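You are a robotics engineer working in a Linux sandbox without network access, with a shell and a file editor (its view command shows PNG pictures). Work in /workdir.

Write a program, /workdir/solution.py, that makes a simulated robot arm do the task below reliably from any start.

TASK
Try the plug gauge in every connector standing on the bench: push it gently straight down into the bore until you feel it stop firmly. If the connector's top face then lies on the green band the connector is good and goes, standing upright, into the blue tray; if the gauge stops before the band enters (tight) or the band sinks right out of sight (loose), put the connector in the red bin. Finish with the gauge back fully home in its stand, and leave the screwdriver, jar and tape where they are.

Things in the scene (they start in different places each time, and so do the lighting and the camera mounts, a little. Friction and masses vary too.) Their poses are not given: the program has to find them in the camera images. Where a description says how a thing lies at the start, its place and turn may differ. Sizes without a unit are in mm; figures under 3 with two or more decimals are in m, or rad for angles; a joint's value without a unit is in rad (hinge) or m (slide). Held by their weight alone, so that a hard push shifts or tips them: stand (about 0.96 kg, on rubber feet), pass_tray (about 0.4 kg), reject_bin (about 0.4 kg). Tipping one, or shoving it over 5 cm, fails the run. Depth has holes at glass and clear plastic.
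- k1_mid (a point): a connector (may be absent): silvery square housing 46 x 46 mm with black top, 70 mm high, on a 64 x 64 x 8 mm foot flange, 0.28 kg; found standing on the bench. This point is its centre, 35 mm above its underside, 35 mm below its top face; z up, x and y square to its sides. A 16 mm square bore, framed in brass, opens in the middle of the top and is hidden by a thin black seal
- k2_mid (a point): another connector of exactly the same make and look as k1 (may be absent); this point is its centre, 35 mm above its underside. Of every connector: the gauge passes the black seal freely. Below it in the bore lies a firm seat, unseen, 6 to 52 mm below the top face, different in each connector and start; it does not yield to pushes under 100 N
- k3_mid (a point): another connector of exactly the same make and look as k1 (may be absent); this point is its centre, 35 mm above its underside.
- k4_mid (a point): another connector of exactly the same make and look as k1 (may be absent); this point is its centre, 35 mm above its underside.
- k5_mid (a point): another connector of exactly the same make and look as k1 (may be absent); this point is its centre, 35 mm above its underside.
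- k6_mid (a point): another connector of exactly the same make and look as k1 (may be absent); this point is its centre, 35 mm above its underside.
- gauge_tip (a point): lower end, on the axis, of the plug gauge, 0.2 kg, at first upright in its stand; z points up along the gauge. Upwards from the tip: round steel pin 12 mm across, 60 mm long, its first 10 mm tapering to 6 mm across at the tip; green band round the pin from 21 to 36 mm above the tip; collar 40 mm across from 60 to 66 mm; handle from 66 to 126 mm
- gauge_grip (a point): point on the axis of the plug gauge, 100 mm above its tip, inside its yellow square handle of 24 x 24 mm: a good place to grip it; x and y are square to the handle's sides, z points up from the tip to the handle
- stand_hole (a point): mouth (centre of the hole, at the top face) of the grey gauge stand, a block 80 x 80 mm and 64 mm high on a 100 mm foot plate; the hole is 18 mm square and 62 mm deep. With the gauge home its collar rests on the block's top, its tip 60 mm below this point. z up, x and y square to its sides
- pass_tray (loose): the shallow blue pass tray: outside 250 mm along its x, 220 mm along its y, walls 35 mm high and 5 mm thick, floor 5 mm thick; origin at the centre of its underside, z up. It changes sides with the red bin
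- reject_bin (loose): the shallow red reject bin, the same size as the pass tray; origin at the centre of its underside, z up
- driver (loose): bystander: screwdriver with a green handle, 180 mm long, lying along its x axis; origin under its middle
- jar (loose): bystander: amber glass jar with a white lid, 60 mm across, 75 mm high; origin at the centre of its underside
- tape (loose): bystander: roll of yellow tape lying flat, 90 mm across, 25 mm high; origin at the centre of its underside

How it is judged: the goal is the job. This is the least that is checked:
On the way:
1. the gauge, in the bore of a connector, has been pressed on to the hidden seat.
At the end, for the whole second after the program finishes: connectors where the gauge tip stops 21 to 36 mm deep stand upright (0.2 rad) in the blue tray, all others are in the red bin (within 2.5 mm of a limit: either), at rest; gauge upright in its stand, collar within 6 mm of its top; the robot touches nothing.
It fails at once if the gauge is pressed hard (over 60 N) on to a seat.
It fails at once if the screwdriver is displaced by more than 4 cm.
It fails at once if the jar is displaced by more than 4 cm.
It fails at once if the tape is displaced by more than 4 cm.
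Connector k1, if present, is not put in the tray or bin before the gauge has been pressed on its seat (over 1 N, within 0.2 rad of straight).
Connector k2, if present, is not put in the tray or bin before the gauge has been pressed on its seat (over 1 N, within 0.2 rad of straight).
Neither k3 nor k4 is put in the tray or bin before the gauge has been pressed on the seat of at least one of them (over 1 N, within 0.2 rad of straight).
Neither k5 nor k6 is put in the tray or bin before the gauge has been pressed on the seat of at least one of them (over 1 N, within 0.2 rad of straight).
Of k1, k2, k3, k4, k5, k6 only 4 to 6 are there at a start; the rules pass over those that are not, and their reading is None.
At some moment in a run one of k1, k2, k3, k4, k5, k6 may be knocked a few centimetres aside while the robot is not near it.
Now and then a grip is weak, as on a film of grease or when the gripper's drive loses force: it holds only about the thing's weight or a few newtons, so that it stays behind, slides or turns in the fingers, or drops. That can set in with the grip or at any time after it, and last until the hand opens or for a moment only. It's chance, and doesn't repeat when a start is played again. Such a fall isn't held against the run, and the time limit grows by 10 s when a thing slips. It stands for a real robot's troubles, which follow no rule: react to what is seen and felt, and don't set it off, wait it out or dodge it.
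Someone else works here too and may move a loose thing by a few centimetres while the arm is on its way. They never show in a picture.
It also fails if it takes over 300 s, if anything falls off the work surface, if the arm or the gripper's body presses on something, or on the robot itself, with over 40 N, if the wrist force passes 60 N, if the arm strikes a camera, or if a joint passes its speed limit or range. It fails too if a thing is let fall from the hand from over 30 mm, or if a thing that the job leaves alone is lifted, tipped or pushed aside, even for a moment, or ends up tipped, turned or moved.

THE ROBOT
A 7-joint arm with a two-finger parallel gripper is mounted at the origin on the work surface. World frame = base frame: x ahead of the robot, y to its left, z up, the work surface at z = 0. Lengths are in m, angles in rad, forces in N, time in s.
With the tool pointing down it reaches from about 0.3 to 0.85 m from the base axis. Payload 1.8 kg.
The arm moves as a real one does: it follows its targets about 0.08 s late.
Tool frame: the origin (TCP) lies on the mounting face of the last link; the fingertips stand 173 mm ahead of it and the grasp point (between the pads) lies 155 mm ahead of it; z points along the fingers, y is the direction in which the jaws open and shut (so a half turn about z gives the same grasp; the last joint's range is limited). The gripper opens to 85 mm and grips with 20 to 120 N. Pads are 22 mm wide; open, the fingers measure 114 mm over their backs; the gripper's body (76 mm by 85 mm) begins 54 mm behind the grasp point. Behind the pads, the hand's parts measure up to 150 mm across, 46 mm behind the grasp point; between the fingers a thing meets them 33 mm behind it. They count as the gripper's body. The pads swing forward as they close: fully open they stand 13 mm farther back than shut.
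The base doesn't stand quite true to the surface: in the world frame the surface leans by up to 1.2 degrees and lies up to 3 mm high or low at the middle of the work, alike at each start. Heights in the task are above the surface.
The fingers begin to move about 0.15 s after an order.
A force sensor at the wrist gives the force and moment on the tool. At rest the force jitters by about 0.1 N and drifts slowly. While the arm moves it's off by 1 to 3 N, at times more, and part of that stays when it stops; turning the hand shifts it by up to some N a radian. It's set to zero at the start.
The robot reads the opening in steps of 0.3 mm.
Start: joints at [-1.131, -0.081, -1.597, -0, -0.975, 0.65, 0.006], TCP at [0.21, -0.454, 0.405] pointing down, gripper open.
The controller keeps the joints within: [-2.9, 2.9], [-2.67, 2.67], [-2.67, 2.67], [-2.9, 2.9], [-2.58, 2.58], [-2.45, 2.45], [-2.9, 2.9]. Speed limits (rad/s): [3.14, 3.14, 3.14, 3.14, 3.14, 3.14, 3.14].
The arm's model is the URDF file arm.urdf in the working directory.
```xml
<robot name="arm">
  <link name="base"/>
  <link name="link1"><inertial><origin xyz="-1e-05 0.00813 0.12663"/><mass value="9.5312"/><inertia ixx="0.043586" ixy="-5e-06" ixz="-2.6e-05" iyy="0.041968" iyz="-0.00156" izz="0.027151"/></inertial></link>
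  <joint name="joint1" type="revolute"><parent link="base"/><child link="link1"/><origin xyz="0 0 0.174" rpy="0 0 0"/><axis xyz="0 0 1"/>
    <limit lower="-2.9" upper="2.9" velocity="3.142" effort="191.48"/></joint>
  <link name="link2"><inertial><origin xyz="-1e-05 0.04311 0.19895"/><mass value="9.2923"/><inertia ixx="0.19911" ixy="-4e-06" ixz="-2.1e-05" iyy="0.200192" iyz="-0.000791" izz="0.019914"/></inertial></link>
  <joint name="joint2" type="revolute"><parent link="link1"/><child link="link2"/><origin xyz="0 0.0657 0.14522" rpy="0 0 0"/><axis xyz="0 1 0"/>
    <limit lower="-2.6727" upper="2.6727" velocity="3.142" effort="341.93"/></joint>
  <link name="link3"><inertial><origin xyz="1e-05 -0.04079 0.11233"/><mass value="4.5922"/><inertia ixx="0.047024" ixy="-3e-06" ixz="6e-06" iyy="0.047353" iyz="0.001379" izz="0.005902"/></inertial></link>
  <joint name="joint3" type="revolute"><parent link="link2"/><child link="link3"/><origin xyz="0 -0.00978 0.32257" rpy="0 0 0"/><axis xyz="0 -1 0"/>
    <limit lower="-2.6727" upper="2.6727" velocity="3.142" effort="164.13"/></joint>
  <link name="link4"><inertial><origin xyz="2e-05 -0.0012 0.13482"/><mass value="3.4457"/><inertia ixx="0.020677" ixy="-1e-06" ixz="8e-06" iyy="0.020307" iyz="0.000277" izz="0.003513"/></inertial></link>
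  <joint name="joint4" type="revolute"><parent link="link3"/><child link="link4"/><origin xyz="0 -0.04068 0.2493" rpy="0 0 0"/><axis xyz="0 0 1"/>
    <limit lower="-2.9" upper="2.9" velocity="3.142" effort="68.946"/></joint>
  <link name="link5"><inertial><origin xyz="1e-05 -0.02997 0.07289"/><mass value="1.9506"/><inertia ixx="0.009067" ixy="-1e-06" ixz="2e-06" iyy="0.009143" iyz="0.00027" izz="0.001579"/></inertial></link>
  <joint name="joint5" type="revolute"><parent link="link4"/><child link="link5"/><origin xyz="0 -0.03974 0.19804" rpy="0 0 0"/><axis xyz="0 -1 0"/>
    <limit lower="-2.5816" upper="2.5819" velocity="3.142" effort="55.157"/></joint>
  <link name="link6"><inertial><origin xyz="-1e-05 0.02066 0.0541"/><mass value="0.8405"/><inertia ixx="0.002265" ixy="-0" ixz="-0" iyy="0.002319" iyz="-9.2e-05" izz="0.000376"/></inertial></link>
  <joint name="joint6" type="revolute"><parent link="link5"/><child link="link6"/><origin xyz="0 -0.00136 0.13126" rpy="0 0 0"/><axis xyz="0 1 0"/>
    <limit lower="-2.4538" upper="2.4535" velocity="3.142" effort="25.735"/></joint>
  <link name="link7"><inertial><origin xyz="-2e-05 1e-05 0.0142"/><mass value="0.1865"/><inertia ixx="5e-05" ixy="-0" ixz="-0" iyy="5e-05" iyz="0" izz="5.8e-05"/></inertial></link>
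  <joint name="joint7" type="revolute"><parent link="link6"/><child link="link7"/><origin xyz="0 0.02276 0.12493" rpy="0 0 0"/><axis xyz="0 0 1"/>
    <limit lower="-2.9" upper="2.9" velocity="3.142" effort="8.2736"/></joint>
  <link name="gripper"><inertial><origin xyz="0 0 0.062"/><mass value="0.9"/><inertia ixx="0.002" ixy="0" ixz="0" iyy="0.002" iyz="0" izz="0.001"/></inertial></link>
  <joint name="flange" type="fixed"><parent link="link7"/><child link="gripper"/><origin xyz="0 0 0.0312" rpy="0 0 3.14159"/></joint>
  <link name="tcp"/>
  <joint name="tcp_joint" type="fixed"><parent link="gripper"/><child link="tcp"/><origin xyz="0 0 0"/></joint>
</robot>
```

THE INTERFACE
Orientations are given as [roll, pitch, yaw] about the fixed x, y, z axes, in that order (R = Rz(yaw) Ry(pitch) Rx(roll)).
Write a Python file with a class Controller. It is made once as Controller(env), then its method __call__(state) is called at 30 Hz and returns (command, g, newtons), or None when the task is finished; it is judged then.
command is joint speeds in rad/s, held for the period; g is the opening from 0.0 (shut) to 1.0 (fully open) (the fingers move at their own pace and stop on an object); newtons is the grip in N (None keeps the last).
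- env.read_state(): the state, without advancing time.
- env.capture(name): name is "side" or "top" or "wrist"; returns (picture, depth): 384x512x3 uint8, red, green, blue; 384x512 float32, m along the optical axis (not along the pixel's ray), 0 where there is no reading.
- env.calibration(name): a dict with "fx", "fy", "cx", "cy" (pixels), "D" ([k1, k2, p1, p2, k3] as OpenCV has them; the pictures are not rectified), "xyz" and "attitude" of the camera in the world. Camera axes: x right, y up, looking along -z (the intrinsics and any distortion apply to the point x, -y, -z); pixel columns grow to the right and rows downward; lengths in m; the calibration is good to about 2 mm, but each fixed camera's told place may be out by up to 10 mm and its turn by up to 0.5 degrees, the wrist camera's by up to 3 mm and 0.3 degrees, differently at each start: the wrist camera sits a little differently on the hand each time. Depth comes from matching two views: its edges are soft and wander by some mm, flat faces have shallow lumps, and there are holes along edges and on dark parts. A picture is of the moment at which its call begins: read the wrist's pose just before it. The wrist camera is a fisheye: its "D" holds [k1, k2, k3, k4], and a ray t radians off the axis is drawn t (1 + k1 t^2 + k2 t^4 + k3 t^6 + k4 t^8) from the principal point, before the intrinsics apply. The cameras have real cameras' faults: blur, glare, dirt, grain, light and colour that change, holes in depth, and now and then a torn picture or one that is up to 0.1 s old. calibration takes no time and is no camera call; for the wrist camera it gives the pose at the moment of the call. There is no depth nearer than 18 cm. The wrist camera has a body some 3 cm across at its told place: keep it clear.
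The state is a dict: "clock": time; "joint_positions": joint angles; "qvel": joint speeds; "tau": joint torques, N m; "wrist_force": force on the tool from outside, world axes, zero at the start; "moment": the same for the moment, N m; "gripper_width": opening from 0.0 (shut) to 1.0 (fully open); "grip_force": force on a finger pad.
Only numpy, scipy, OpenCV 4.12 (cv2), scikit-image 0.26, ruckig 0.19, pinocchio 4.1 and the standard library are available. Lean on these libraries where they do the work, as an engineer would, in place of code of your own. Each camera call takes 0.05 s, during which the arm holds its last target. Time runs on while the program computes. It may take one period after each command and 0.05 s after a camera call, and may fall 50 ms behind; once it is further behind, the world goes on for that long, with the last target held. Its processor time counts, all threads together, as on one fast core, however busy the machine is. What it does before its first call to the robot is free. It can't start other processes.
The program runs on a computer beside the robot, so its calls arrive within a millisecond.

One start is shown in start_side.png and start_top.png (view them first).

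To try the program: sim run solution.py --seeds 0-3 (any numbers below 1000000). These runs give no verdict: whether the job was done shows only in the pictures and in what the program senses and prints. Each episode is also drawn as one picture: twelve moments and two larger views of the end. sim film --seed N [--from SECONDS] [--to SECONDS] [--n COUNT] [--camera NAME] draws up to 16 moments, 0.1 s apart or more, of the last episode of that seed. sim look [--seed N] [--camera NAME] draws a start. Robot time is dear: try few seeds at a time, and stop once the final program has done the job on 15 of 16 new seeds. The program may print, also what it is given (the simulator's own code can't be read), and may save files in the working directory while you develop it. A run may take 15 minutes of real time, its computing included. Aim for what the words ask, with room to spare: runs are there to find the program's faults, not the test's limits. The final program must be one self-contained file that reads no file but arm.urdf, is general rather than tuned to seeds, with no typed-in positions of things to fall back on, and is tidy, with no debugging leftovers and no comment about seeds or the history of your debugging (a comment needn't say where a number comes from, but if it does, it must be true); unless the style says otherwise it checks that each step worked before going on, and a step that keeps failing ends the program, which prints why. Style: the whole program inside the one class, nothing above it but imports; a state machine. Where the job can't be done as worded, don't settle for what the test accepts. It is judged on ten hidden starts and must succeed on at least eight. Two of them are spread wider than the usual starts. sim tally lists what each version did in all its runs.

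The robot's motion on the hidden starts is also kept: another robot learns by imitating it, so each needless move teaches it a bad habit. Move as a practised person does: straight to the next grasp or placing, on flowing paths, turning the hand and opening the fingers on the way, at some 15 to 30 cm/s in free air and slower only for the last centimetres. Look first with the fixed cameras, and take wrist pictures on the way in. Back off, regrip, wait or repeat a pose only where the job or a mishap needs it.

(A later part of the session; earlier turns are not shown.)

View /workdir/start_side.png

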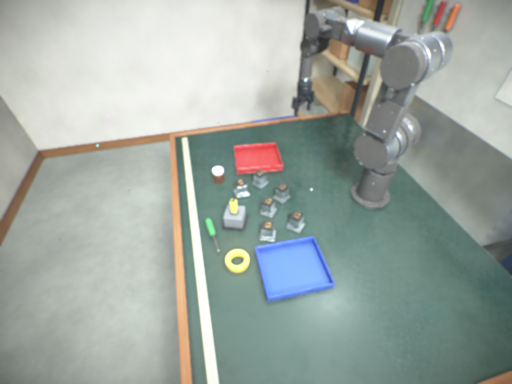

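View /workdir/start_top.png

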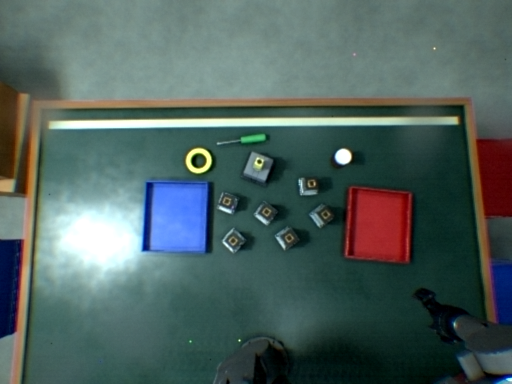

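```bash
cd /workdir; cat > dev/e4.py <<'E'
from ed import *
e=Ed()
a=e.t.index('    def survey(self):'); b=e.t.index('    # ------------------------------------------------------------------ motion')
e.t=e.t[:a]+'''    def survey(self):
        """Find everything with the fixed cameras."""
        top, side = self.fixed_view("top"), self.fixed_view("side")
        self.level_bench((top, side))
        self.start_motion()
        if not self.map_scene(top, side):
            yield from self.wait(0.2)
            return self.retry("the fixed cameras do not show the expected things", "survey")
        return "take_gauge"

    def take_gauge(self):
        """Bring the open fingers down round the handle of the gauge in its stand."""
        gauge, guess = self.gauge, self.gauge.xy.copy()
        self.target = gauge
        yaw = self.nearest_turn(gauge.yaw, self.bearing(gauge.xy) / 2)
        hover = self.TOP["gauge"] + self.FINGERTIP + 0.035
        if not (yield from self.home_in(gauge, lambda: (gauge.xy, yaw, 0.0, gauge.z + hover), 0.025, 0.060)):
            return self.retry("the gauge is not seen in its stand", "find_fallen")
        self.align_map(gauge.xy - guess, gauge.z)
        self.stand.xy, self.stand.z = gauge.xy.copy(), gauge.z
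        yield from self.line_up(gauge.xy, self.nearest_turn(gauge.yaw, yaw), 0.0, 0.010)
        self.exit_height = gauge.z + self.TOP["gauge"] + self.FINGERTIP
        if (yield from self.descend(gauge.z + self.HOME_TIP + self.GRIP["gauge"])):
            return self.retry("the fingers hit something on the way down", "take_gauge")
        return "grip_gauge"

    def grip_gauge(self):
        """Close on the gauge while it is home, and note how it then sits in the hand."""
        gauge = self.gauge
        if not ((yield from self.close_on(gauge)) and self.note_gauge_grip()):
            yield from self.let_go(0.060)
            return self.retry("the grip missed the handle", "take_gauge")
        self.plan_tour()
        self.refresh(self.next_untried(), self.last_view)
        self.exit_height = self.rest_height + self.TOP["stand"] - self.HOME_TIP
        self.resting_in = self.stand
        return "try_connector"

    def try_connector(self):
        """Press the gauge on to the seat of the next connector and read the depth."""
        part, top = self.next_untried(), self.TOP["connector"]
        if part is None:
            return "return_gauge"
        seen = yield from self.home_in(part, lambda: self.tip_over(part, top + 0.040), 0.0025)
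        if self.grip_trouble():
            return self.grip_trouble()
        if self.gauge_slipped(self.last_view) or self.grip_weak():
            return self.retry("the gauge is slipping in the fingers", "return_gauge", part)
        if not seen:
            part.astray = True
            return self.retry("the connector is not seen", "return_gauge", part)
        xy, yaw, pitch, mouth = self.tip_over(part, top)
        yield from self.line_up(xy, yaw, pitch, 0.004)
        touched = yield from self.descend(mouth - 0.057, slow_from=mouth + 0.002, bore_from=mouth)
        self.exit_height = mouth
        if self.grip_trouble():
            return self.grip_trouble()
        firm = touched and (yield from self.press())
        view = self.wrist_view()
        depth = self.level(self.plane, part.xy) + top - (view.hand[2, 3] - self.gauge.hang)
        if touched and depth > 0.003:
            self.rest_height, self.resting_in = view.hand[2, 3], part
        if self.gauge_slipped(view):
            return self.retry("the gauge slipped during the push", "return_gauge", part)
        if not firm or depth < 0.003:
            return self.retry("the gauge did not come to rest on a seat", "try_connector", part)
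        part.tray = "blue" if self.GOOD_DEPTH[0] <= depth <= self.GOOD_DEPTH[1] else "red"
        print(f"Connector at {np.round(part.xy, 3)}: seat {depth * 1000:.1f} mm deep, {part.tray}.")
        print("DBG depth alt", (mouth - self.hand()[2, 3]) * 1e3, np.round((view.hand[:2, 3] - xy) * 1e3, 1))
        self.refresh(self.next_untried(), view)
        return "try_connector"

    def return_gauge(self):
        """Lower the gauge into its stand until the collar rests on the block, and let go."""
        gauge, stand, top = self.gauge, self.stand, self.TOP["stand"]
        seen = yield from self.home_in(stand, lambda: self.tip_over(stand, top + 0.044), 0.0025)
        if self.grip_trouble():
            return self.grip_trouble()
        if self.gauge_slipped(self.last_view) or self.grip_weak() or not seen:
            return "feel_gauge_home"
        xy, yaw, pitch, mouth = self.tip_over(stand, top)
        home = mouth - top + self.HOME_TIP
        yield from self.line_up(xy, yaw, pitch, 0.004)
        touched = yield from self.descend(home - 0.005, slow_from=home + 0.004, bore_from=mouth)
        self.exit_height = mouth
        print("DBG home", (self.hand()[2, 3] - home) * 1e3)
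        if self.grip_trouble():
            return self.grip_trouble()
        if not touched or self.hand()[2, 3] > home + 0.003:
            return self.retry("the collar did not land on the stand", "feel_gauge_home")
        yield from self.release_gauge()
        if self.next_untried() and not self.next_astray():
            yield from self.descend(stand.z + self.HOME_TIP + self.GRIP["gauge"])
            return "grip_gauge"
        return self.next_job()

    def feel_gauge_home(self):
        """Put home a gauge that sits askew in the fingers, feeling for the hole."""
        stand, top = self.stand, self.TOP["stand"]
        yaw = self.across.now.target_position[2]
        if abs(self.gauge.lean) > 0.3:
            yaw = self.roomiest(self.leaning_yaws(stand.xy), lambda yaw: self.tip_over(stand, self.HOME_TIP, yaw))
            xy, yaw, pitch, _ = self.tip_over(stand, top, yaw)
            yield from self.travel(xy, yaw, pitch, self.OVERHEAD + 0.04)
        for along in (0, 0.008, -0.008, 0.016, -0.016):
            xy, yaw, pitch, mouth = self.tip_over(stand, top, yaw)
            home = mouth - top + self.HOME_TIP
            yield from self.travel(xy + self.turn2(yaw) @ [along, 0], yaw, pitch, mouth + 0.02, margin=0.008)
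            if self.grip_trouble():
                return self.grip_trouble()
            yield from self.descend(home - 0.005, slow_from=np.inf, bore_from=mouth)
            self.exit_height = mouth
            print("DBG feel", along, (self.hand()[2, 3] - home) * 1e3)
            if self.grip_trouble():
                return self.grip_trouble()
            if self.hand()[2, 3] < home + 0.024:
                yield from self.release_gauge()
                self.target = self.gauge
                return self.retry("the gauge went back askew, so it needs a look", "find_fallen")
        return self.retry("the gauge does not find the hole", "feel_gauge_home")

    def pick_connector(self):
        """Grip the next connector that is still on the bench."""
        part = self.target = self.next_to_sort()
        hover = self.TOP["connector"] + self.FINGERTIP + 0.030
        yaw = self.grasp_yaw(part)
        seen = yield from self.home_in(
            part, lambda: (part.xy, self.nearest_turn(part.yaw, yaw), 0.0, part.z + hover), 0.007, self.PICK_OPENING)
        if not seen:
            return self.retry("the connector is not seen", "find_fallen", part)
        yield from self.line_up(part.xy, self.grasp_yaw(part), 0.0, 0.006)
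        self.exit_height = part.z + self.TOP["connector"] + self.FINGERTIP
        if (yield from self.descend(part.z + self.GRIP["connector"])):
            return self.retry("the fingers hit something on the way down", "find_fallen", part)
        if not (yield from self.close_on(part)):
            yield from self.let_go(self.PICK_OPENING)
            return self.retry("the grip missed the connector", "pick_connector", part)
        part.hang = self.rest_height - part.z
        self.exit_height = self.rest_height + 0.010
        return "place_connector"

    def place_connector(self):
        """Set the held connector down on a free place in its tray."""
        part = self.held
        tray = self.trays[part.tray]
        yaw = self.nearest_turn(tray.yaw, self.bearing(tray.xy) / 2, np.pi)

        def aim():
            return (self.free_place(part), self.nearest_turn(tray.yaw, yaw, np.pi), 0.0,
                    tray.z + self.TRAY_RIM + 0.030 + part.hang)

        seen = yield from self.home_in(tray, aim, 0.015)
        if self.grip_trouble():
            return self.grip_trouble()
        if not seen:
            return self.retry("the tray is not seen", "place_connector", part)
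        secure = self.under_hand(part, self.last_view) and not self.grip_weak()
        xy, yaw, pitch, _ = aim()
        floor = tray.z + self.TRAY_FLOOR + part.hang
        yield from self.line_up(xy, yaw, pitch, 0.004)
        touched = yield from self.descend(floor - 0.008, slow_from=floor + 0.003 if secure else np.inf, force=3.5)
        print("DBG place", (self.hand()[2, 3] - floor) * 1e3, secure)
        if self.grip_trouble():
            return self.grip_trouble()
        part.xy, part.z, part.hang = xy, tray.z + self.TRAY_FLOOR, self.hand()[2, 3] - tray.z - self.TRAY_FLOOR
        if secure and touched and self.hand()[2, 3] > floor + 0.015:
            part.hang = floor - part.z
            return self.retry("something is in the way in the tray", "place_connector", part)
        yield from self.let_go(self.PICK_OPENING - 0.004)
        self.exit_height = part.z + self.TOP["connector"] + self.FINGERTIP
        if not (self.under_hand(part, self.wrist_view()) or self.under_hand(part, self.wrist_view())):
            return self.retry("the connector is not seen standing in the tray", "find_fallen", part)
        part.placed = True
        return self.next_job()

    def inspect(self):
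        """Lift the hand clear, and make sure that nothing is left standing on the bench."""
        self.go_height(self.exit_height + 0.06)
        while self.upward.left > 0:
            yield
        blobs = [blob for blob in self.tall_things(self.fixed_view("top")) if blob.top < 0.09 and blob.area > 0.0012
                 and not any(self.in_tray(tray, blob.xy, -0.02) for tray in self.trays.values())
                 and np.linalg.norm(blob.xy - self.jar.xy) > 0.07]
        if blobs:
            self.connectors += [self.new_thing("connector", blob.xy) for blob in blobs]
            return self.retry("a connector is left on the bench", "take_gauge")
        print("Done: every connector is gauged and sorted, and the gauge is home.")
        return None

    def regrip(self):
        """The grip went weak before the thing was carried off: set it back and grip it afresh."""
        thing, rest, way_out = self.held, self.rest_height, self.exit_height
        self.halt()
        yield from self.descend(rest, slow_from=np.inf)
        if self.load_lost():
            return "lost_hold"
        in_connector = thing is self.gauge and self.resting_in is not self.stand
        yield from self.let_go(self.gap() + (0.006 if in_connector else 0.020))
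        if not in_connector:
            yield from self.descend(rest)
            if thing is self.gauge:
                return self.retry("the grip on the gauge went weak", "grip_gauge")
        if not (yield from self.close_on(thing)):
            yield from self.let_go(self.PICK_OPENING)
            self.exit_height = rest + 0.05
            return self.retry("the new grip missed", "find_fallen", thing)
        self.exit_height = way_out
        return self.retry("the grip went weak", "try_connector" if in_connector else "place_connector", thing)

    def lost_hold(self):
        """The fingers closed on nothing: the thing stayed behind or fell."""
        thing = self.target = self.held
        stayed = self.rest_height is not None and thing.lean == 0
        yield from self.let_go(self.PICK_OPENING)
        self.exit_height = -np.inf
        if stayed and thing is not self.gauge:
            return self.retry("the connector stayed behind", "pick_connector", thing)
        if stayed and self.resting_in is self.stand:
            return self.retry("the gauge stayed in its stand", "take_gauge")
        thing.xy = self.hand()[:2, 3]
        return self.retry(f"the {thing.kind} slid out of the fingers", "find_fallen", thing)

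    def find_fallen(self):
        """Find out from above where and how a thing lies, and what is to be done about it."""
        thing = self.target
        yaw = np.clip(self.across.now.target_position[2], *(self.bearing(thing.xy) + np.array([-1.0, 1.0])))
        for aside in ((-0.05, -0.02), (-0.16, -0.02), (0.05, -0.02), (-0.05, 0.12), (-0.05, -0.14)):
            yield from self.travel(thing.xy + self.turn2(yaw) @ aside, yaw, 0.0, self.OVERHEAD + 0.03, self.STROKE)
            yield from self.wait(0.4)
            view = self.wrist_view()
            for other in self.connectors:
                if other is not thing:
                    self.refresh(other, view)
            pose = self.fit_gauge(view) if thing is self.gauge else self.fit_connector(thing, view)
            if pose is not None:
                break
        else:
            return self.retry(f"the {thing.kind} is not found", "find_fallen", thing)
        thing.pose, thing.xy, thing.astray = pose, pose[:2, 3], False
        thing.z, thing.yaw = self.level(self.plane, thing.xy), np.arctan2(pose[1, 0], pose[0, 0])
        height = pose[2, 3] - self.GRIP[thing.kind] - thing.z
        print("DBG fallen", np.round(pose[:3], 3).tolist(), height)
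        upright = pose[2, 2] > np.cos(0.13)
        if thing is self.gauge:
            settled = upright and height < self.HOME_TIP + 0.006 and np.linalg.norm(thing.xy - self.stand.xy) < 0.03
        else:
            own = self.trays.get(thing.tray)
            thing.placed = own is not None and self.in_tray(own, thing.xy, 0.022) and height < 0.03 and (
                upright or thing.tray == "red")
            settled = upright or thing.placed
            thing.z += self.TRAY_FLOOR * any(self.in_tray(tray, thing.xy) for tray in self.trays.values())
        return self.next_job() if settled else "pick_fallen"

    def pick_fallen(self):
        """Grip a leaning or lying thing, with the hand tilted part of the way towards it."""
        thing = self.target
        body, place = thing.pose[:3, :3], thing.pose[:3, 3].copy()
        jaws = min(body[:, :2].T, key=lambda normal: abs(normal[2]))
        yaw = self.nearest_turn(np.arctan2(-jaws[0], jaws[1]), self.bearing(thing.xy), np.pi)
        tilt = np.arctan2(-body[:2, 2] @ self.turn2(yaw)[:, 0], body[2, 2])
        opening = self.WIDTH[thing.kind] + 0.026
        floor = thing.z + self.TRAY_FLOOR * any(self.in_tray(tray, place) for tray in self.trays.values())
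        place[2] = max(place[2] + 0.005 * abs(np.sin(tilt)), floor + 0.024)
        if abs(tilt) > 2.0:
            print(f"Giving up: the {thing.kind} is upside down.")
            return None
        pitch = self.roomiest([-np.clip(tilt, -limit, limit) for limit in (0.7, 0.55, 0.4, 0.25)],
                              lambda pitch: (place[:2], yaw, pitch, place[2]), opening, thing)
        yield from self.travel(place[:2], yaw, pitch, max(self.OVERHEAD, place[2] + 0.07), opening)
        yield from self.line_up(place[:2], yaw, pitch, 0.001)
        yield from self.descend(place[2], slow_from=place[2] + 0.045)
        self.exit_height = max(self.OVERHEAD - 0.04, place[2] + 0.05)
        if not (yield from self.close_on(thing)):
            yield from self.let_go(opening)
            return self.retry(f"the grip missed the fallen {thing.kind}", "find_fallen", thing)
        foot = thing.pose[:3, 3] - self.GRIP[thing.kind] * body[:, 2]
        hand = self.hand()
        thing.tip, thing.lean = (foot - hand[:3, 3]) @ hand[:3, :3] * [1, 0, 1], tilt + pitch
        thing.hang, self.rest_height = np.linalg.norm(thing.tip), None
        return "feel_gauge_home" if thing is self.gauge else "stand_up"

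    def stand_up(self):
        """Set a connector that was picked up lying upright on a free spot of the bench."""
        part = self.held
        columns = self.columns()
        spots = [SimpleNamespace(xy=np.array(xy), z=self.level(self.plane, np.array(xy)))
                 for xy in product(np.arange(0.38, 0.67, 0.04), np.arange(-0.32, 0.33, 0.04))
                 if (np.linalg.norm(columns[:, :2] - xy, axis=1) - columns[:, 2]).min() > 0.065
                 and not any(self.in_tray(tray, np.array(xy)) for tray in self.trays.values())]
        spots.sort(key=lambda spot: np.linalg.norm(spot.xy - part.xy))
        if not spots:
            print("Giving up: there is no free spot to stand the connector on.")
            return None
        spot, yaw = self.roomiest([(spot, yaw) for spot in spots[:25] for yaw in self.leaning_yaws(spot.xy)],
                                  lambda option: self.tip_over(option[0], 0.0, option[1]))
        xy, yaw, pitch, floor = self.tip_over(spot, 0.0, yaw)
        yield from self.travel(xy, yaw, pitch, self.OVERHEAD)
        yield from self.descend(floor - 0.015, slow_from=floor + 0.025)
        if self.grip_trouble():
            return self.grip_trouble()
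        yield from self.let_go(self.STROKE)
        part.xy, self.exit_height = spot.xy, self.OVERHEAD - 0.05
        return self.retry("the connector was stood up, so it needs a look", "find_fallen", part)

    # ---------------------------------------------------------------- planning

    def next_job(self):
        """The state that carries the job on from an empty hand, with the gauge home."""
        if self.next_astray():
            self.target = self.next_astray()
            return "find_fallen"
        if self.next_untried():
            return "take_gauge"
        return "inspect" if all(part.placed for part in self.connectors) else "pick_connector"

    def next_untried(self):
        return next((part for part in self.connectors if part.tray is None), None)

    def next_astray(self):
        return next((part for part in self.connectors if part.astray), None)

    def plan_tour(self):
        """Order the untried connectors along the shortest round trip from the stand."""
        untried = [part for part in self.connectors if part.tray is None]
        stops = np.array([part.xy for part in untried] + [self.stand.xy])
        tours = np.array([(-1, *order, -1) for order in permutations(range(len(untried)))])
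        best = tours[np.linalg.norm(np.diff(stops[tours], axis=1), axis=2).sum(axis=1).argmin()]
        self.connectors = [untried[i] for i in best[1:-1]] + [part for part in self.connectors if part.tray]

    def next_to_sort(self):
        """The first connector of the order with the least empty travel; short carries go first."""
        waiting = [part for part in self.connectors if not part.placed]
        starts = np.array([part.xy for part in waiting])
        ends = np.array([self.trays[part.tray].xy for part in waiting] + [self.hand()[:2, 3]])
        orders = np.array([(-1, *order) for order in permutations(range(len(waiting)))])
        empty = np.linalg.norm(starts[orders[:, 1:]] - ends[orders[:, :-1]], axis=2).sum(axis=1)
        carry = np.linalg.norm(starts - ends[:-1], axis=1)[orders[:, 1]]
        return waiting[orders[(empty + 0.4 * carry).argmin(), 1]]

    def tip_over(self, thing, height, yaw=None):
        """Hand place, yaw, pitch and height that hold the load upright, its foot `height` over a thing."""
        yaw = self.across.now.target_position[2] if yaw is None else yaw
        place = np.r_[thing.xy, thing.z + height] - self.hand_turn(yaw, self.held.lean) @ self.held.tip
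        return place[:2], yaw, self.held.lean, place[2]

    def grasp_yaw(self, part):
        """The yaw square to a connector that leaves the hand room and needs the least turning."""
        now, ahead = self.across.now.target_position[2], self.bearing(part.xy)
        yaws = self.nearest_turn(part.yaw, ahead / 2) + np.array([-1, 0, 1]) * np.pi / 2
        yaws = sorted(yaws[np.abs(yaws - ahead) < 2.4], key=lambda yaw: abs(yaw - now) + 0.8 * abs(yaw - ahead / 2))
        return self.roomiest(yaws, lambda yaw: (part.xy, yaw, 0.0, part.z + self.GRIP["connector"]),
                             self.PICK_OPENING, part)

    def leaning_yaws(self, xy):
        """Yaws at which a hand that holds its load askew leans towards the base or to one side."""
        turns = np.array([1.6, -1.6, 2.1, -2.1] if self.held.lean > 0 else [0.0, 0.7, -0.7, 1.4, -1.4])
        return sorted(self.bearing(xy) + turns, key=lambda yaw: abs(yaw - self.across.now.target_position[2]))

    def roomiest(self, options, pose_of, opening=0.05, wanted=None):
        """The first option whose pose leaves the hand enough room, or else the one that leaves most."""
        side = opening / 2
        balls = np.array([[0, sign * y, z, radius] for sign in (-1, 1) for y, z, radius in (
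            (side + 0.006, 0.008, 0.011), (side + 0.010, -0.018, 0.014), (side + 0.018, -0.046, 0.018))]
            + [[0, 0, -0.09, 0.045], [0, 0, -0.14, 0.048], [0, 0, -0.22, 0.06], [0.077, -0.006, -0.124, 0.022]])
        columns = self.columns(wanted)

        def room(option):
            xy, yaw, pitch, z = pose_of(option)
            centres = balls[:, :3] @ self.hand_turn(yaw, pitch).T + [*xy, z]
            beside = np.linalg.norm(centres[:, None, :2] - columns[:, :2], axis=2) - columns[:, 2]
            above = centres[:, None, 2] - columns[:, 3]
            gaps = np.hypot(np.maximum(beside, 0), np.maximum(above, 0)) + np.minimum(np.maximum(beside, above), 0)
            return min(0.008, (gaps - balls[:, 3:]).min())

        return max(options, key=room)

    def columns(self, wanted=None):
        """All that stands on the bench as upright cylinders: rows of x, y, radius and top."""
        rows = [[*thing.xy, self.RADIUS[thing.kind], thing.z + self.TOP[thing.kind]]
                for thing in self.obstacles() if thing is not wanted]
        edge = np.linspace(-1, 1, 17)
        outline = np.array([place for t in edge for side in (-1, 1) for place in ((t, side), (side, t))])
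        for tray in self.trays.values():
            rim = tray.xy + (outline * self.TRAY_HALF) @ self.turn2(tray.yaw).T
            rows += [[*xy, 0.004, tray.z + self.TRAY_RIM] for xy in rim]
        return np.array(rows + [[*xy, 0.015, 0.03] for xy in self.clutter])

    def free_place(self, part):
        """Of the places in the tray that its connectors need, the free one farthest from the bench."""
        tray = self.trays[part.tray]
        count = sum(other.tray == part.tray for other in self.connectors)
        slots = np.array(list(product((-0.055, 0.055) if count <= 4 else (-0.075, 0.0, 0.075), (-0.049, 0.049))))
        if tray.slots is None:
            near = (self.work_centre - tray.xy) @ self.turn2(tray.yaw)
            slots = slots[np.argsort(np.linalg.norm(slots - near, axis=1))]
            spare = np.array(list(product(np.linspace(-0.078, 0.078, 7), np.linspace(-0.06, 0.06, 5))))
            tray.slots = np.vstack([slots[:count][::-1], slots[count:], spare])
        there = [(other.xy - tray.xy) @ self.turn2(tray.yaw) for other in self.connectors
                 if other is not part and self.in_tray(tray, other.xy)]
        slot = max(tray.slots, key=lambda slot: min([1.0] + [(np.abs(slot - xy) / [0.068, 0.086]).max() for xy in there]))
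        return tray.xy + self.turn2(tray.yaw) @ slot

    def obstacles(self):
        return [thing for thing in (*self.connectors, self.stand, self.gauge, self.jar) if thing is not self.held]

    def clear_height(self, start, end):
        """The height of the grasp point at which hand or load would just touch something on the way."""
        way = np.linspace(start, end, 30)
        reach = 0.030 if self.held is self.gauge else 0.060
        tops = [thing.z + self.TOP[thing.kind] for thing in self.obstacles()
                if np.linalg.norm(way - thing.xy, axis=1).min() < self.RADIUS[thing.kind] + reach]
        hang = self.FINGERTIP if self.held is None else self.held.hang
        return max(tops + [self.level(self.plane, end) + self.TRAY_RIM]) + hang

    @staticmethod
    def bearing(xy):
        return np.arctan2(xy[1], xy[0])

    @staticmethod
    def nearest_turn(angle, wish, period=np.pi / 2):
        return angle + period * np.round((wish - angle) / period)

    @staticmethod
    def turn2(angle):
        return np.array([[np.cos(angle), -np.sin(angle)], [np.sin(angle), np.cos(angle)]])

    @staticmethod
    def hand_turn(yaw, pitch, roll=0.0):
        return pin.rpy.rpyToMatrix(roll + np.pi, pitch, yaw)

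    # -------------------------------------------------------------- manoeuvres

    def travel(self, xy, yaw, pitch, hover, opening=None, margin=0.022):
        """Arc over whatever is in the way; ends as the hand slows above `xy`, or if the grip fails."""
        crossing = False
        far = np.linalg.norm(self.hand()[:2, 3] - xy) > 0.06
        while not self.grip_trouble():
            here = self.hand()[:3, 3]
            clear = self.clear_height(here[:2], xy)
            arch = 0.015 if far and not (crossing and self.across.left < 0.35) else 0.0
            height = max(hover + arch, clear + margin, self.exit_height + 0.015)
            in_bore = self.held is self.gauge and here[2] < self.exit_height - 0.025
            self.go_height(height, self.BORE_SPEED if in_bore else self.LIFT_SPEED)
            if not crossing and here[2] > max(self.exit_height, clear - 0.010):
                crossing, self.exit_height, self.rest_height = True, -np.inf, None
                self.go_across(xy, yaw, pitch)
                self.opening = opening or self.opening
            if crossing and self.across.left < 0.25 and abs(here[2] - height) < 0.02 and self.is_slow():
                return
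            yield

    def home_in(self, thing, aim, tolerance, opening=None):
        """Fly to a thing and look at it, until a picture agrees with where it was thought to be.

        If glare or the hand hides it, the next look is from a little to one side.
        """
        asides = [(0, 0), (0, 0), (-0.05, 0), (-0.03, 0.07), (-0.03, -0.07), (-0.12, 0)]
        for _ in range(12):
            xy, yaw, pitch, hover = aim()
            yield from self.travel(xy + self.turn2(yaw) @ asides[0], yaw, pitch, hover, opening)
            if self.grip_trouble():
                return False
            view = self.wrist_view()
            shift = self.refresh(thing, view)
            if shift is None:
                shift = self.refresh(thing, view, 0.1)
            if shift is None:
                asides.pop(0)
                if not asides:
                    return False
            elif shift < tolerance:
                return True
            yield
        return False

    def line_up(self, xy, yaw, pitch, slack):
        """Steer for a place, and go on as soon as what is left can be made up while descending."""
        self.go_across(xy, yaw, pitch)
        while np.linalg.norm(self.hand()[:2, 3] - xy) > slack and self.across.left > 0.2 or self.across.left > 0.75:
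            yield

    def descend(self, z, slow_from=-np.inf, bore_from=-np.inf, force=5.0):
        """Move down to `z`, stopping at once on contact; returns whether there was any.

        Below `bore_from` the hand is slower and gives way sideways; below `slow_from` it feels its way.
        """
        legs = [(end, speed) for end, speed in ((bore_from, self.BORE_SPEED), (slow_from, self.TOUCH_SPEED))
                if end > z and end >= slow_from] + [(z, 0.0)]
        self.free_force = self.sensed["wrist_force"].copy()
        speed = self.LIFT_SPEED
        for end, end_speed in legs:
            feeling = speed == self.TOUCH_SPEED
            if end < self.upward.now.current_position[0] - 0.005 or not end_speed:
                self.go_height(end, speed, -end_speed)
                while self.upward.left > (self.DT if end_speed else 0) and not self.load_lost():
                    yield
                    load = self.sensed["wrist_force"] - self.free_force
                    if load[2] > (force if feeling else 9.0):
                        self.halt()
                        return True
                    if not feeling:
                        self.free_force += 0.1 * np.clip(load, -2, 2)
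                    if self.hand()[2, 3] < bore_from:
                        self.give_way(load[:2])
            speed = end_speed
        return False

    def give_way(self, side_force):
        size = np.linalg.norm(side_force)
        if size > 3.0:
            x, y, yaw, pitch, _ = self.across.now.target_position
            self.go_across(np.array([x, y]) + 0.0002 * side_force / size, yaw, pitch)

    def press(self):
        """After a touch, lean on until the push is firm; returns whether the hand stayed put."""
        touch = self.hand()[2, 3]
        yield from self.wait(0.13)
        self.go_height(touch - 0.005, 0.006)
        while self.upward.left > 0 and self.sensed["wrist_force"][2] - self.free_force[2] < 6.0:
            yield
        firm = self.upward.left > 0 and self.hand()[2, 3] > touch - 0.002
        self.halt()
        print("DBG press", np.round(self.sensed["wrist_force"] - self.free_force, 1))
        return firm

    def halt(self):
        """Stop moving up or down; if sinking, take back most of the way by which the arm lags."""
        axis = self.upward.now
        z = max(axis.current_position[0], self.hand()[2, 3] - 0.0012)
        axis.current_position, axis.current_velocity, axis.current_acceleration = [z], [0.0], [0.0]
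        self.go_height(z)

    def close_on(self, thing):
        """Close the fingers; returns whether they now hold something as wide as the thing."""
        self.opening = 0.0
        gaps = deque(maxlen=4)
        for _ in range(45):
            yield
            gaps.append(self.gap())
            if self.sensed["grip_force"] > 2.0 and len(gaps) == 4 and np.ptp(gaps) < 0.0007:
                break
        if abs(self.gap() - self.WIDTH[thing.kind]) > 0.004:
            return False
        self.held, self.rest_height, thing.lean = thing, self.hand()[2, 3], 0.0
        return True

    def let_go(self, opening):
        self.held, self.rest_height, self.opening = None, None, opening
        start = self.gap()
        for _ in range(30):
            yield
            if self.gap() > min(start + 0.008, opening - 0.002):
                break

    def release_gauge(self):
        self.gauge.xy, self.gauge.z = self.stand.xy.copy(), self.stand.z
        askew = abs(self.gauge.lean) > 0.3
        yield from self.let_go(0.050)
        self.exit_height = self.stand.z + self.TOP["gauge"] + self.FINGERTIP + 0.03 * askew

    def gap(self):
        return self.sensed["gripper_width"] * self.STROKE

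    def load_lost(self):
        return self.held is not None and self.gap() < self.WIDTH[self.held.kind] - 0.009

    def grip_weak(self):
        return self.held is not None and self.sensed["grip_force"] < 0.4 * self.GRIP_FORCE

    def grip_trouble(self):
        """The state that deals with a failing grip, if one is called for."""
        if self.load_lost():
            return "lost_hold"
        return "regrip" if self.grip_weak() and self.rest_height is not None else None

    def wait(self, seconds):
        for _ in range(round(seconds / self.DT)):
            yield

'''+e.t[b:]
e.rep('''    GAUGE_GRIP = 0.100
''','');e.rep('''    HANDLE_WIDTH = 0.024
''','');e.rep('''    CONNECTOR_GRIP = 0.046
    CONNECTOR_WIDTH = 0.046
''','');e.rep('self.HANDLE_WIDTH','self.WIDTH["gauge"]')
e.rep('''    HOME_TIP = 0.004
''','''    WIDTH = {"connector": 0.046, "gauge": 0.024}
    GRIP = {"connector": 0.046, "gauge": 0.100}
    HOME_TIP = 0.004
''')
e.rep('    MARGIN = 0.022\n','    OVERHEAD = 0.19\n    PICK_OPENING = 0.068\n    GRIP_FORCE = 70.0\n')
e.rep('self.opening, self.newtons = self.STROKE, 70.0','self.opening = self.STROKE');e.rep('self.STROKE, self.newtons','self.STROKE, self.GRIP_FORCE')
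e.rep('self.held = self.target = None','self.held = self.target = self.rest_height = self.resting_in = None')
e.rep('''seen=False, tray=None, placed=False,
                               slots=None, key=object())''','''lean=0.0, tray=None, placed=False,
                               astray=False, slots=None)''')
e.rep('''        if not self.stand.seen:
            self.stand.seen = True
''','''        if not self.map_aligned:
            self.map_aligned = True
            self.clutter = self.clutter + np.clip(shift, -0.015, 0.015)
''')
e.rep('        self.failures = {}\n','        self.map_aligned = False\n        self.failures = {}\n')
e.rep('''        thing.xy, thing.z, thing.yaw, thing.seen = xy, z, found.yaw, True
''','''        if thing.kind == "tray":
            for part in self.connectors:
                if part.placed and self.trays[part.tray] is thing and shift > 0.012:
                    part.xy = part.xy + xy - thing.xy
        elif thing.placed:
            z += self.TRAY_FLOOR
        thing.xy, thing.z, thing.yaw = xy, z, found.yaw
''')
e.rep('''self.level(self.plane, thing.xy) + self.TOP[thing.kind]
            rivals = [other.xy - thing.xy for other in self.connectors if other is not thing]
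''','''self.level(self.plane, thing.xy) + self.TOP[thing.kind] + floor
            rivals = [other.xy - thing.xy for other in self.connectors if other is not thing]
''')
e.rep('''            frame = np.eye(4)
''','''            floor = self.TRAY_FLOOR * any(self.in_tray(tray, thing.xy) for tray in self.trays.values())
            frame = np.eye(4)
''')
e.rep('z, enough = self.level(self.plane, xy), 0.62','z, enough = self.level(self.plane, xy) + floor, 0.62')
e.rep('''        elif thing.placed:
            z += self.TRAY_FLOOR
''','')
e.rep('''            thing.z += self.TRAY_FLOOR * any(self.in_tray(tray, thing.xy) for tray in self.trays.values())
''','')
e.rep('thing.z, thing.yaw = self.level(self.plane, thing.xy), np','thing.z, thing.yaw = self.floor_at(thing.xy), np')
e.rep('''        floor = thing.z + self.TRAY_FLOOR * any(self.in_tray(tray, place) for tray in self.trays.values())
''','');e.rep('floor + 0.024)','thing.z + 0.024)')
e.rep('''            floor = self.TRAY_FLOOR * any(self.in_tray(tray, thing.xy) for tray in self.trays.values())
''','');e.rep('self.level(self.plane, thing.xy) + self.TOP[thing.kind] + floor','self.floor_at(thing.xy) + self.TOP[thing.kind]');e.rep('self.level(self.plane, xy) + floor, 0.62','self.floor_at(xy), 0.62')
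e.after('level','''
    def floor_at(self, xy):
        return self.level(self.plane, xy) + self.TRAY_FLOOR * any(self.in_tray(tray, xy) for tray in self.trays.values())
''')
e.rep('''sorted(trays, key=lambda tray: tray.blueness)))
''','''sorted(trays, key=lambda tray: tray.blueness)))

        low = top.points[(top.heights > 0.011) & (top.heights < 0.04), :2]
        for tray in trays:
            low = low[~self.in_tray(tray, low, -0.015)]
        for thing in self.obstacles():
            low = low[np.linalg.norm(low - thing.xy, axis=1) > self.RADIUS[thing.kind] + 0.025]
        self.clutter = np.unique(np.round(low / 0.015), axis=0) * 0.015
''')
e.rep('''                gauge.tip_gripped[:2] = seen.x, seen.y
                gauge.tip, gauge.lean = gauge.tip_gripped.copy(), 0.0
''','''                gauge.tip_gripped[:2] = seen.x, seen.y
                gauge.tip = gauge.tip_gripped.copy()
''')
e.rep('camera=camera, x=end.offset[0], y','camera=camera, x=(end.offset[0] + foot_x - self.WIDTH["gauge"] / 2) / 2, y')
e.rep('abs(slide) < 0.001 and abs(lean) < 0.02:','abs(slide) < 0.0013 and abs(lean) < 0.025:')
e.rep('''gauge.tip, gauge.lean = gauge.tip_gripped.copy(), 0.0
                return False''','''gauge.tip, gauge.hang, gauge.lean = gauge.tip_gripped.copy(), length, 0.0
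                return False''')
e.rep('the gauge in the hand\n','''things in the hand

    def under_hand(self, part, view):
        """Whether the top of a connector shows between the fingers, where it should be."""
        frame = view.hand.copy()
        frame[:3, 3] += (part.hang - self.TOP["connector"]) * frame[:3, 2]
        found = self.find_mark(view, "connector", frame, 0.012)
        print("DBG under", np.round(found.offset * 1e3, 1), round(float(found.score), 2))
        return found.score > 0.55 and np.linalg.norm(found.offset) < 0.006
''')
e.t+='''
    # ------------------------------------------------------------ fallen things

    def unexplained(self, view, lost):
        """Which points stand above the floor and belong to no other known thing."""
        free = (view.heights > 0.009) & (view.heights < 0.2)
        for tray in self.trays.values():
            rim = self.in_tray(tray, view.points, -0.012) & ~self.in_tray(tray, view.points, 0.010)
            free &= ~(rim & (view.heights < self.TRAY_RIM + 0.004))
        for thing in self.obstacles():
            if thing is not lost:
                near = np.linalg.norm(view.points[:, :2] - thing.xy, axis=1) < self.RADIUS[thing.kind] + 0.008
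                free &= ~(near & (view.points[:, 2] < thing.z + self.TOP[thing.kind] + 0.006))
        return free

    @staticmethod
    def to_block(local, half, bottom, top, round_off=False):
        """Signed distance to a square block, or a cylinder, on the z axis."""
        across = np.linalg.norm(local[:, :2], axis=1, keepdims=True) if round_off else np.abs(local[:, :2])
        gaps = np.c_[across - half, np.abs(local[:, 2] - (top + bottom) / 2) - (top - bottom) / 2]
        return np.linalg.norm(np.maximum(gaps, 0), axis=1) + np.minimum(gaps.max(axis=1), 0)

    def fit_body(self, kind, misfit, middle, heading, starts):
        """Best pose, at its grip, of a body; each start is (turn from `heading`, tilt, height of `middle`)."""
        best = None
        for turn, tilt, height in starts:
            start = Rotation.from_euler("yz", [tilt, heading + turn]).as_matrix()
            foot = middle - height * start[:, 2]

            def pose(change, start=start, foot=foot):
                body = pin.exp3(change[:3] * 20) @ start
                return body, foot + change[3:] + 0.05 * (start - body)[:, 2]

            fit = optimize.least_squares(lambda change: misfit(*pose(change)), np.zeros(6),
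                                         loss="cauchy", f_scale=0.002, max_nfev=25)
            print("DBG fit", round(turn, 1), tilt, round(fit.cost * 1e6), np.round(pose(fit.x)[0][:, 2], 2), np.median(np.abs(fit.fun)), len(fit.fun))
            if best is None or fit.cost < best[0]:
                best = fit.cost, *pose(fit.x)
        _, body, foot = best
        return pin.SE3(body, foot + self.GRIP[kind] * body[:, 2]).homogeneous

    def fit_gauge(self, view):
        """Pose of the gauge from its yellow handle and the points round it, or None."""
        free = self.unexplained(view, self.gauge)
        yellow = free & (self.yellowness(view.colours) > 0.15)
        handles = [own for own in self.clusters(view.points, yellow, 0.0003)
                   if max(cv2.minAreaRect(view.points[own, :2].astype(np.float32))[1]) < 0.078]
        if not handles:
            return None
        own = max(handles, key=np.sum)
        handle = view.points[own]
        middle = handle.mean(axis=0)
        rest = view.points[free & ~yellow & (np.linalg.norm(view.points - middle, axis=1) < 0.10)]
        handle, rest = handle[::1 + len(handle) // 250], rest[::1 + len(rest) // 250]

        def misfit(body, foot):
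            a, b = (handle - foot) @ body, (rest - foot) @ body
            grip = (0.012, self.HANDLE_FOOT, self.GAUGE_LENGTH)
            return np.r_[self.to_block(a, *grip), np.min([
                self.to_block(b, *grip), self.to_block(b, 0.020, 0.060, 0.066, True),
                self.to_block(b, 0.006, 0.0, 0.060, True)], axis=0)]

        heading = self.bearing(np.linalg.svd(handle[:, :2] - middle[:2], full_matrices=False)[2][0])
        tilts = (0.0, 0.5) if middle[2] > 0.085 else (0.8, 1.6)
        pose = self.fit_body("gauge", misfit, middle - [0, 0, 0.008], heading,
                             [(turn, tilt, 0.096) for turn in (0, np.pi) for tilt in tilts])
        off = misfit(pose[:3, :3], pose[:3, 3] - self.GRIP["gauge"] * pose[:3, 2])[:len(handle)]
        return pose if np.median(np.abs(off)) < 0.003 else None

    def fit_connector(self, part, view):
        """Pose of the connector-sized lump nearest to where one was lost, or None."""
        free = self.unexplained(view, part)
        lumps = [view.points[own] for own in self.clusters(view.points, free & (view.heights > 0.036), 0.0014)]
        if not lumps:
            return None
        lump = min(lumps, key=lambda lump: np.linalg.norm(lump[:, :2].mean(axis=0) - part.xy))
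        middle, _, degrees = cv2.minAreaRect(lump[:, :2].astype(np.float32))
        points = view.points[free & (np.linalg.norm(view.points[:, :2] - middle, axis=1) < 0.06)]
        points = points[::1 + len(points) // 400]
        floor = self.floor_at(np.array(middle))
        corners = np.array([(x * half, y * half, z) for half, z in ((0.032, 0), (0.032, 0.008), (0.023, 0.070))
                            for x in (-1, 1) for y in (-1, 1)])

        def misfit(body, foot):
            local = (points - foot) @ body
            lowest = (corners @ body[2]).min() + foot[2] - floor
            return np.r_[np.minimum(self.to_block(local, 0.023, 0.0, 0.070), self.to_block(local, 0.032, 0.0, 0.008)),
                         np.full(40, lowest)]

        pose = self.fit_body("connector", misfit, np.r_[middle, floor + 0.032], np.radians(degrees), [(0, 0.0, 0.032)]
                             + [(turn, tilt, 0.035) for turn in np.arange(4) * np.pi / 2 for tilt in (0.6, 1.7)])
        off = misfit(pose[:3, :3], pose[:3, 3] - self.GRIP["connector"] * pose[:3, 2])
        return pose if np.median(np.abs(off)) < 0.003 else None
'''
e.fn('tall_things','''
    @staticmethod
    def clusters(points, chosen, least_area):
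        """Masks of the groups of chosen points that touch as seen from above."""
        if not chosen.any():
            return []
        cells = ((points[chosen, :2] - points[chosen, :2].min(axis=0)) / 0.005).astype(int)
        grid = np.zeros(cells.max(axis=0) + 1, bool)
        grid[tuple(cells.T)] = True
        labels, _ = ndimage.label(grid, np.ones((3, 3)))
        groups = np.zeros(len(points), int)
        groups[chosen] = labels[tuple(cells.T)]
        areas = np.bincount(labels.ravel()) * 0.005 ** 2
        return [groups == label for label in np.flatnonzero(areas > least_area) if label]

    def tall_things(self, view):
        """What stands about as high as a connector, or higher, in a fixed camera's view."""
        blobs = []
        for own in self.clusters(view.points, view.heights > 0.052, 0.0008):
            points, heights = view.points[own, :2].astype(np.float32), view.heights[own]
            upper = heights >= min(np.median(heights), 0.07)
            blobs.append(SimpleNamespace(points=points, heights=heights, area=cv2.contourArea(cv2.convexHull(points)),
                                         xy=points[upper].mean(axis=0, dtype=float), top=np.percentile(heights, 97),
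                                         white=np.median(view.colours[own][upper].min(axis=1))))
        return blobs
''')
e.rep('colours=picture[::stride, ::stride].reshape(-1, 3)[seen])','colours=cv2.blur(picture, (3, 3))[::stride, ::stride].reshape(-1, 3)[seen].astype(float))')
e.rep('view.colours[near].astype(float)','view.colours[near]')
e.rep('.mean(axis=0)\n        self.stand =','.mean(axis=0, dtype=float)\n        self.stand =')
e.save()
E
python dev/e4.py;  time dev/run.sh 2-6 > out1.txt; sh dev/brief.sh < out1.txt | cut -c1-250 | grep -v "DBG tray"
```

```text
seed 2: ran (83.41 s, 0.17 s of it while the program computed)
  peaks (forces smoothed over 0.04 s; joint_speed as a share of its limit): {'wrist_N': 10.26, 'joint_speed': 0.37}; upsets: ['k1 was moved 19 mm at 11.7 s', 'k6 knocked at 58.8 s']
  printed:
    DBG [([0.433, 0.216], 1868, 72, np.float64(71.0)), ([0.457, 0.066], 1630, 72, np.float64(71.0)), ([0.506, -0.118], 1709, 73, np.float64(48.0)), ([0.57, 0.032], 2080, 74, np.float64(52.5)), ([0.609, -0.153], 1554, 76, np.float64(48.0)), ([0.658, 0
    DBG [349, 320, 288, 322, 273, 327, 679]
    Connector at [0.65  0.218]: seat 25.6 mm deep, blue.
    12.6 s, try_connector: the gauge did not come to rest on a seat
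    Connector at [0.439 0.206]: seat 47.5 mm deep, red.
    Connector at [0.447 0.064]: seat 38.1 mm deep, red.
    Connector at [0.558 0.032]: seat 30.6 mm deep, blue.
    Connector at [ 0.497 -0.123]: seat 36.5 mm deep, red.
    Connector at [ 0.599 -0.155]: seat 45.8 mm deep, red.
    DBG home -0.829190260568019
    42.4 s, regrip: the grip went weak
    DBG under [0.8 0.5] 0.87
    DBG place 0.9787870186513046 True
    DBG under [0. 0.] 0.92
    DBG under [0.9 0.6] 0.89
    DBG place -0.3591071289801642 True
    DBG under [0.4 0.3] 0.91
    DBG under [0.9 0.5] 0.89
    DBG place 0.0001062882860891623 True
    DBG under [0.8 1.8] 0.92
    DBG under [0.8 0.5] 0.9
    DBG place 0.012852980791185076 True
    DBG under [0.8 1.5] 0.91
    DBG under [0.7 0.5] 0.88
    DBG place 0.01698231301152514 True
    DBG under [0.8 1.9] 0.93
    DBG under [1.  0.6] 0.9
    DBG place -0.11172992173505425 True
    DBG under [1.1 1.8] 0.93
    Done: every connector is gauged and sorted, and the gauge is home.
    log /workdir/data/r_20911247
seed 3: ran (61.1 s, 0.17 s of it while the program computed)
  peaks (forces smoothed over 0.04 s; joint_speed as a share of its limit): {'wrist_N': 60.57, 'joint_speed': 0.41}; upsets: ['k1 was moved 25 mm at 0.9 s', 'k6 knocked at 40.3 s']
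  printed:
    DBG [([0.409, 0.215], 1920, 71, np.float64(93.0)), ([0.437, -0.237], 1821, 72, np.float64(65.0)), ([0.442, 0.08], 1555, 70, np.float64(98.5)), ([0.512, -0.01], 1684, 71, np.float64(82.0)), ([0.635, -0.047], 5821, 125, np.float64(165.0)), ([0.638,
    DBG [308, 262, 276, 271, 299, 620]
    Connector at [0.637 0.178]: seat 20.1 mm deep, red.
    Connector at [0.407 0.227]: seat 49.6 mm deep, red.
    Connector at [0.439 0.085]: seat 37.1 mm deep, red.
    Connector at [ 0.507 -0.004]: seat 35.6 mm deep, blue.
    Connector at [ 0.423 -0.21 ]: seat 10.8 mm deep, red.
    DBG home 0.5093437974050263
    DBG under [-0.4  0.7] 0.94
    DBG place -0.10662903337762403 True
    DBG under [-0.6  1.3] 0.94
    DBG under [0.4 0.6] 0.93
    DBG place 0.2639561127860332 True
    DBG under [-0.   1.7] 0.95
    DBG under [-0.5  0.7] 0.94
    DBG place -0.0321727742430139 True
    DBG under [-0.1  0.6] 0.95
    DBG under [-0.7  0.6] 0.94
    DBG place 69.42955921704882 True
    60.1 s, place_connector: something is in the way in the tray
    DBG under [-0.7  0.7] 0.94
    DBG place 69.42002748835358 True
    60.2 s, place_connector: something is in the way in the tray
    DBG under [-0.7  0.7] 0.94
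    DBG place 69.37700519221559 True
    60.5 s, place_connector: something is in the way in the tray
    DBG under [-0.7  0.6] 0.94
    DBG place 69.240215765888 True
    60.6 s, place_connector: something is in the way in the tray
    DBG under [-0.7  0.6] 0.94
    DBG place 69.21892056649853 True
    Giving up in place_connector: something is in the way in the tray, 5 times.
    log /workdir/data/r_20899528
seed 4: ran (78.38 s, 0.17 s of it while the program computed)
  peaks (forces smoothed over 0.04 s; joint_speed as a share of its limit): {'wrist_N': 10.47, 'joint_speed': 0.48}
  printed:
    DBG [([0.404, 0.092], 1586, 70, np.float64(63.0)), ([0.454, -0.21], 1738, 73, np.float64(80.0)), ([0.482, -0.108], 1804, 73, np.float64(86.0)), ([0.512, 0.151], 1599, 71, np.float64(47.0)), ([0.548, -0.016], 1533, 73, np.float64(65.5)), ([0.646, 
    DBG [240, 305, 299, 228, 252, 267, 621]
    Connector at [ 0.46  -0.216]: seat 29.2 mm deep, blue.
    Connector at [ 0.491 -0.111]: seat 37.7 mm deep, red.
    Connector at [ 0.554 -0.017]: seat 28.5 mm deep, blue.
    Connector at [0.411 0.096]: seat 19.0 mm deep, red.
    Connector at [0.513 0.154]: seat 49.4 mm deep, red.
    Connector at [0.649 0.178]: seat 33.3 mm deep, blue.
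    DBG home 0.029791570447607052
    DBG under [0.7 0.2] 0.8
    DBG place 0.08427087971892011 True
    DBG under [0.3 1.2] 0.77
    DBG under [-0.2  0.3] 0.76
    DBG place 0.062463682934665865 True
    DBG under [-0.1  1.8] 0.69
    DBG under [0.5 0.5] 0.9
    DBG place -0.2917599138254137 True
    DBG under [ 0.1 -0.1] 0.93
    DBG under [0.1 0.5] 0.9
    DBG place -0.15161329031151277 True
    DBG under [ 0.5 -0. ] 0.87
    DBG under [0.3 0.5] 0.9
    DBG place 0.0061358812026568454 True
    DBG under [0.1 0.5] 0.9
    DBG under [1.4 0.1] 0.6
    DBG place -0.11259422364330585 True
    DBG under [0.9 1.6] 0.62
    Done: every connector is gauged and sorted, and the gauge is home.
    log /workdir/data/r_20908193
seed 5: ran (75.91 s, 0.24 s of it while the program computed)
  peaks (forces smoothed over 0.04 s; joint_speed as a share of its limit): {'wrist_N': 12.97, 'joint_speed': 0.32}; upsets: ['k6 knocked at 67.8 s']
  printed:
    DBG [([0.414, -0.106], 1412, 72, np.float64(99.0)), ([0.423, -0.001], 1405, 71, np.float64(116.0)), ([0.436, 0.143], 1525, 73, np.float64(139.0)), ([0.536, -0.033], 1291, 70, np.float64(111.0)), ([0.57, 0.109], 1763, 74, np.float64(118.5)), ([0.6
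    DBG [421, 464, 502, 426, 481, 464, 651]
    Connector at [ 0.644 -0.125]: seat 29.9 mm deep, blue.
    Connector at [ 0.538 -0.034]: seat 16.2 mm deep, red.
    Connector at [ 0.422 -0.11 ]: seat 21.9 mm deep, blue.
    Connector at [ 0.424 -0.002]: seat 7.1 mm deep, red.
    Connector at [0.437 0.141]: seat 27.0 mm deep, blue.
    Connector at [0.573 0.111]: seat 43.9 mm deep, red.
    DBG home -0.5378081832853876
    DBG under [0.3 1. ] 0.91
    DBG place -0.14921346753843379 True
    DBG under [-0.1  2.7] 0.92
    DBG under [0.6 0.9] 0.91
    DBG place 0.06315226121100803 True
    DBG under [0.4 2.3] 0.91
    DBG under [0.2 1. ] 0.9
    DBG place 0.026048391485171407 True
    DBG under [-0.2  0.4] 0.92
    DBG under [0.6 1. ] 0.9
    DBG place 0.06186311669427458 True
    DBG under [0.7 0.5] 0.9
    DBG under [0.5 1. ] 0.9
    DBG place -0.2224358987578251 True
    DBG under [0.7 3. ] 0.92
    DBG under [0.1 0.9] 0.89
    DBG place 0.12990677420754437 True
    DBG under [0.3 0.8] 0.9
    Done: every connector is gauged and sorted, and the gauge is home.
    log /workdir/data/r_20904868
seed 6: ran (97.48 s, 0.13 s of it while the program computed)
  peaks (forces smoothed over 0.04 s; joint_speed as a share of its limit): {'wrist_N': 16.4, 'joint_speed': 0.44}; upsets: ['k1 knocked at 21.8 s']
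  printed:
    DBG [([0.441, -0.085], 1586, 73, np.float64(85.0)), ([0.528, 0.05], 1853, 71, np.float64(69.0)), ([0.537, -0.148], 1719, 72, np.float64(87.0)), ([0.537, 0.227], 1462, 70, np.float64(92.0)), ([0.663, 0.067], 6214, 126, np.float64(155.0)), ([0.741,
    DBG [345, 351, 344, 354, 684]
    9.2 s, regrip: the grip on the gauge went weak
    11.7 s, try_connector: the gauge is slipping in the fingers
    DBG feel 0 66.27280362805702
    DBG feel 0.008 65.84332514579438
    DBG feel -0.008 65.82898930794892
    DBG feel 0.016 66.27640652678171
    DBG feel -0.016 15.99213581956127
    22.4 s, feel_gauge_home: the gauge went back askew, so it needs a look
    DBG fit 0 0.0 50 [0.02 0.02 1.  ] 0.0005345741432887657 100
    DBG fit 0 0.5 42 [-0.    0.02  1.  ] 0.0005255437171620136 100
    DBG fit 3.1 0.0 50 [0.02 0.02 1.  ] 0.0005345741427860706 100
    DBG fit 3.1 0.5 42 [-0.    0.02  1.  ] 0.0004840712215808977 100
    DBG fallen [[0.155, -0.988, -0.0, 0.668], [0.988, 0.155, 0.023, 0.071], [-0.022, -0.004, 1.0, 0.103]] 0.004510291904704347
    31.7 s, try_connector: the gauge slipped during the push
    DBG feel 0 1.6481485147321895
    39.8 s, feel_gauge_home: the gauge went back askew, so it needs a look
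    DBG fit 0 0.0 37 [0.01 0.03 1.  ] 0.00046521052910208395 101
    DBG fit 0 0.5 37 [0.01 0.03 1.  ] 0.00046522179125301107 101
    DBG fit 3.1 0.0 37 [0.01 0.03 1.  ] 0.00046521052910208395 101
    DBG fit 3.1 0.5 37 [0.01 0.03 1.  ] 0.0004555630222273649 101
    DBG fallen [[0.261, -0.965, 0.005, 0.667], [0.965, 0.261, 0.032, 0.07], [-0.033, -0.004, 0.999, 0.103]] 0.004544280999730997
    Connector at [0.54  0.228]: seat 51.4 mm deep, red.
    Connector at [0.533 0.054]: seat 19.5 mm deep, red.
    Connector at [ 0.445 -0.087]: seat 27.7 mm deep, blue.
    Connector at [ 0.552 -0.091]: seat 26.0 mm deep, blue.
    DBG home -0.23809713797223742
    DBG under [-0.2  1. ] 0.9
    DBG place -0.19183059654236806 True
    DBG under [-0.2  1.7] 0.9
    DBG under [0.1 1.4] 0.83
    DBG place -0.006203854298628131 True
    DBG under [0.5 1.4] 0.81
    DBG under [0.4 1.2] 0.89
    DBG place -0.29583844202209914 True
    DBG under [0.6 2.1] 0.92
    DBG under [0.3 1.4] 0.85
    DBG place -0.04262091225278042 True
    DBG under [1.1 1. ] 0.68
    Done: every connector is gauged and sorted, and the gauge is home.
    log /workdir/data/r_20964182
seed 2 drawn, picture: /workdir/pics/film_18_2.png
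seed 3 drawn, picture: /workdir/pics/film_18_3.png
seed 4 drawn, picture: /workdir/pics/film_18_4.png
seed 5 drawn, picture: /workdir/pics/film_18_5.png
seed 6 drawn, picture: /workdir/pics/film_18_6.png
5 run

real	1m54.336s
user	0m0.015s
sys	0m0.010s
```

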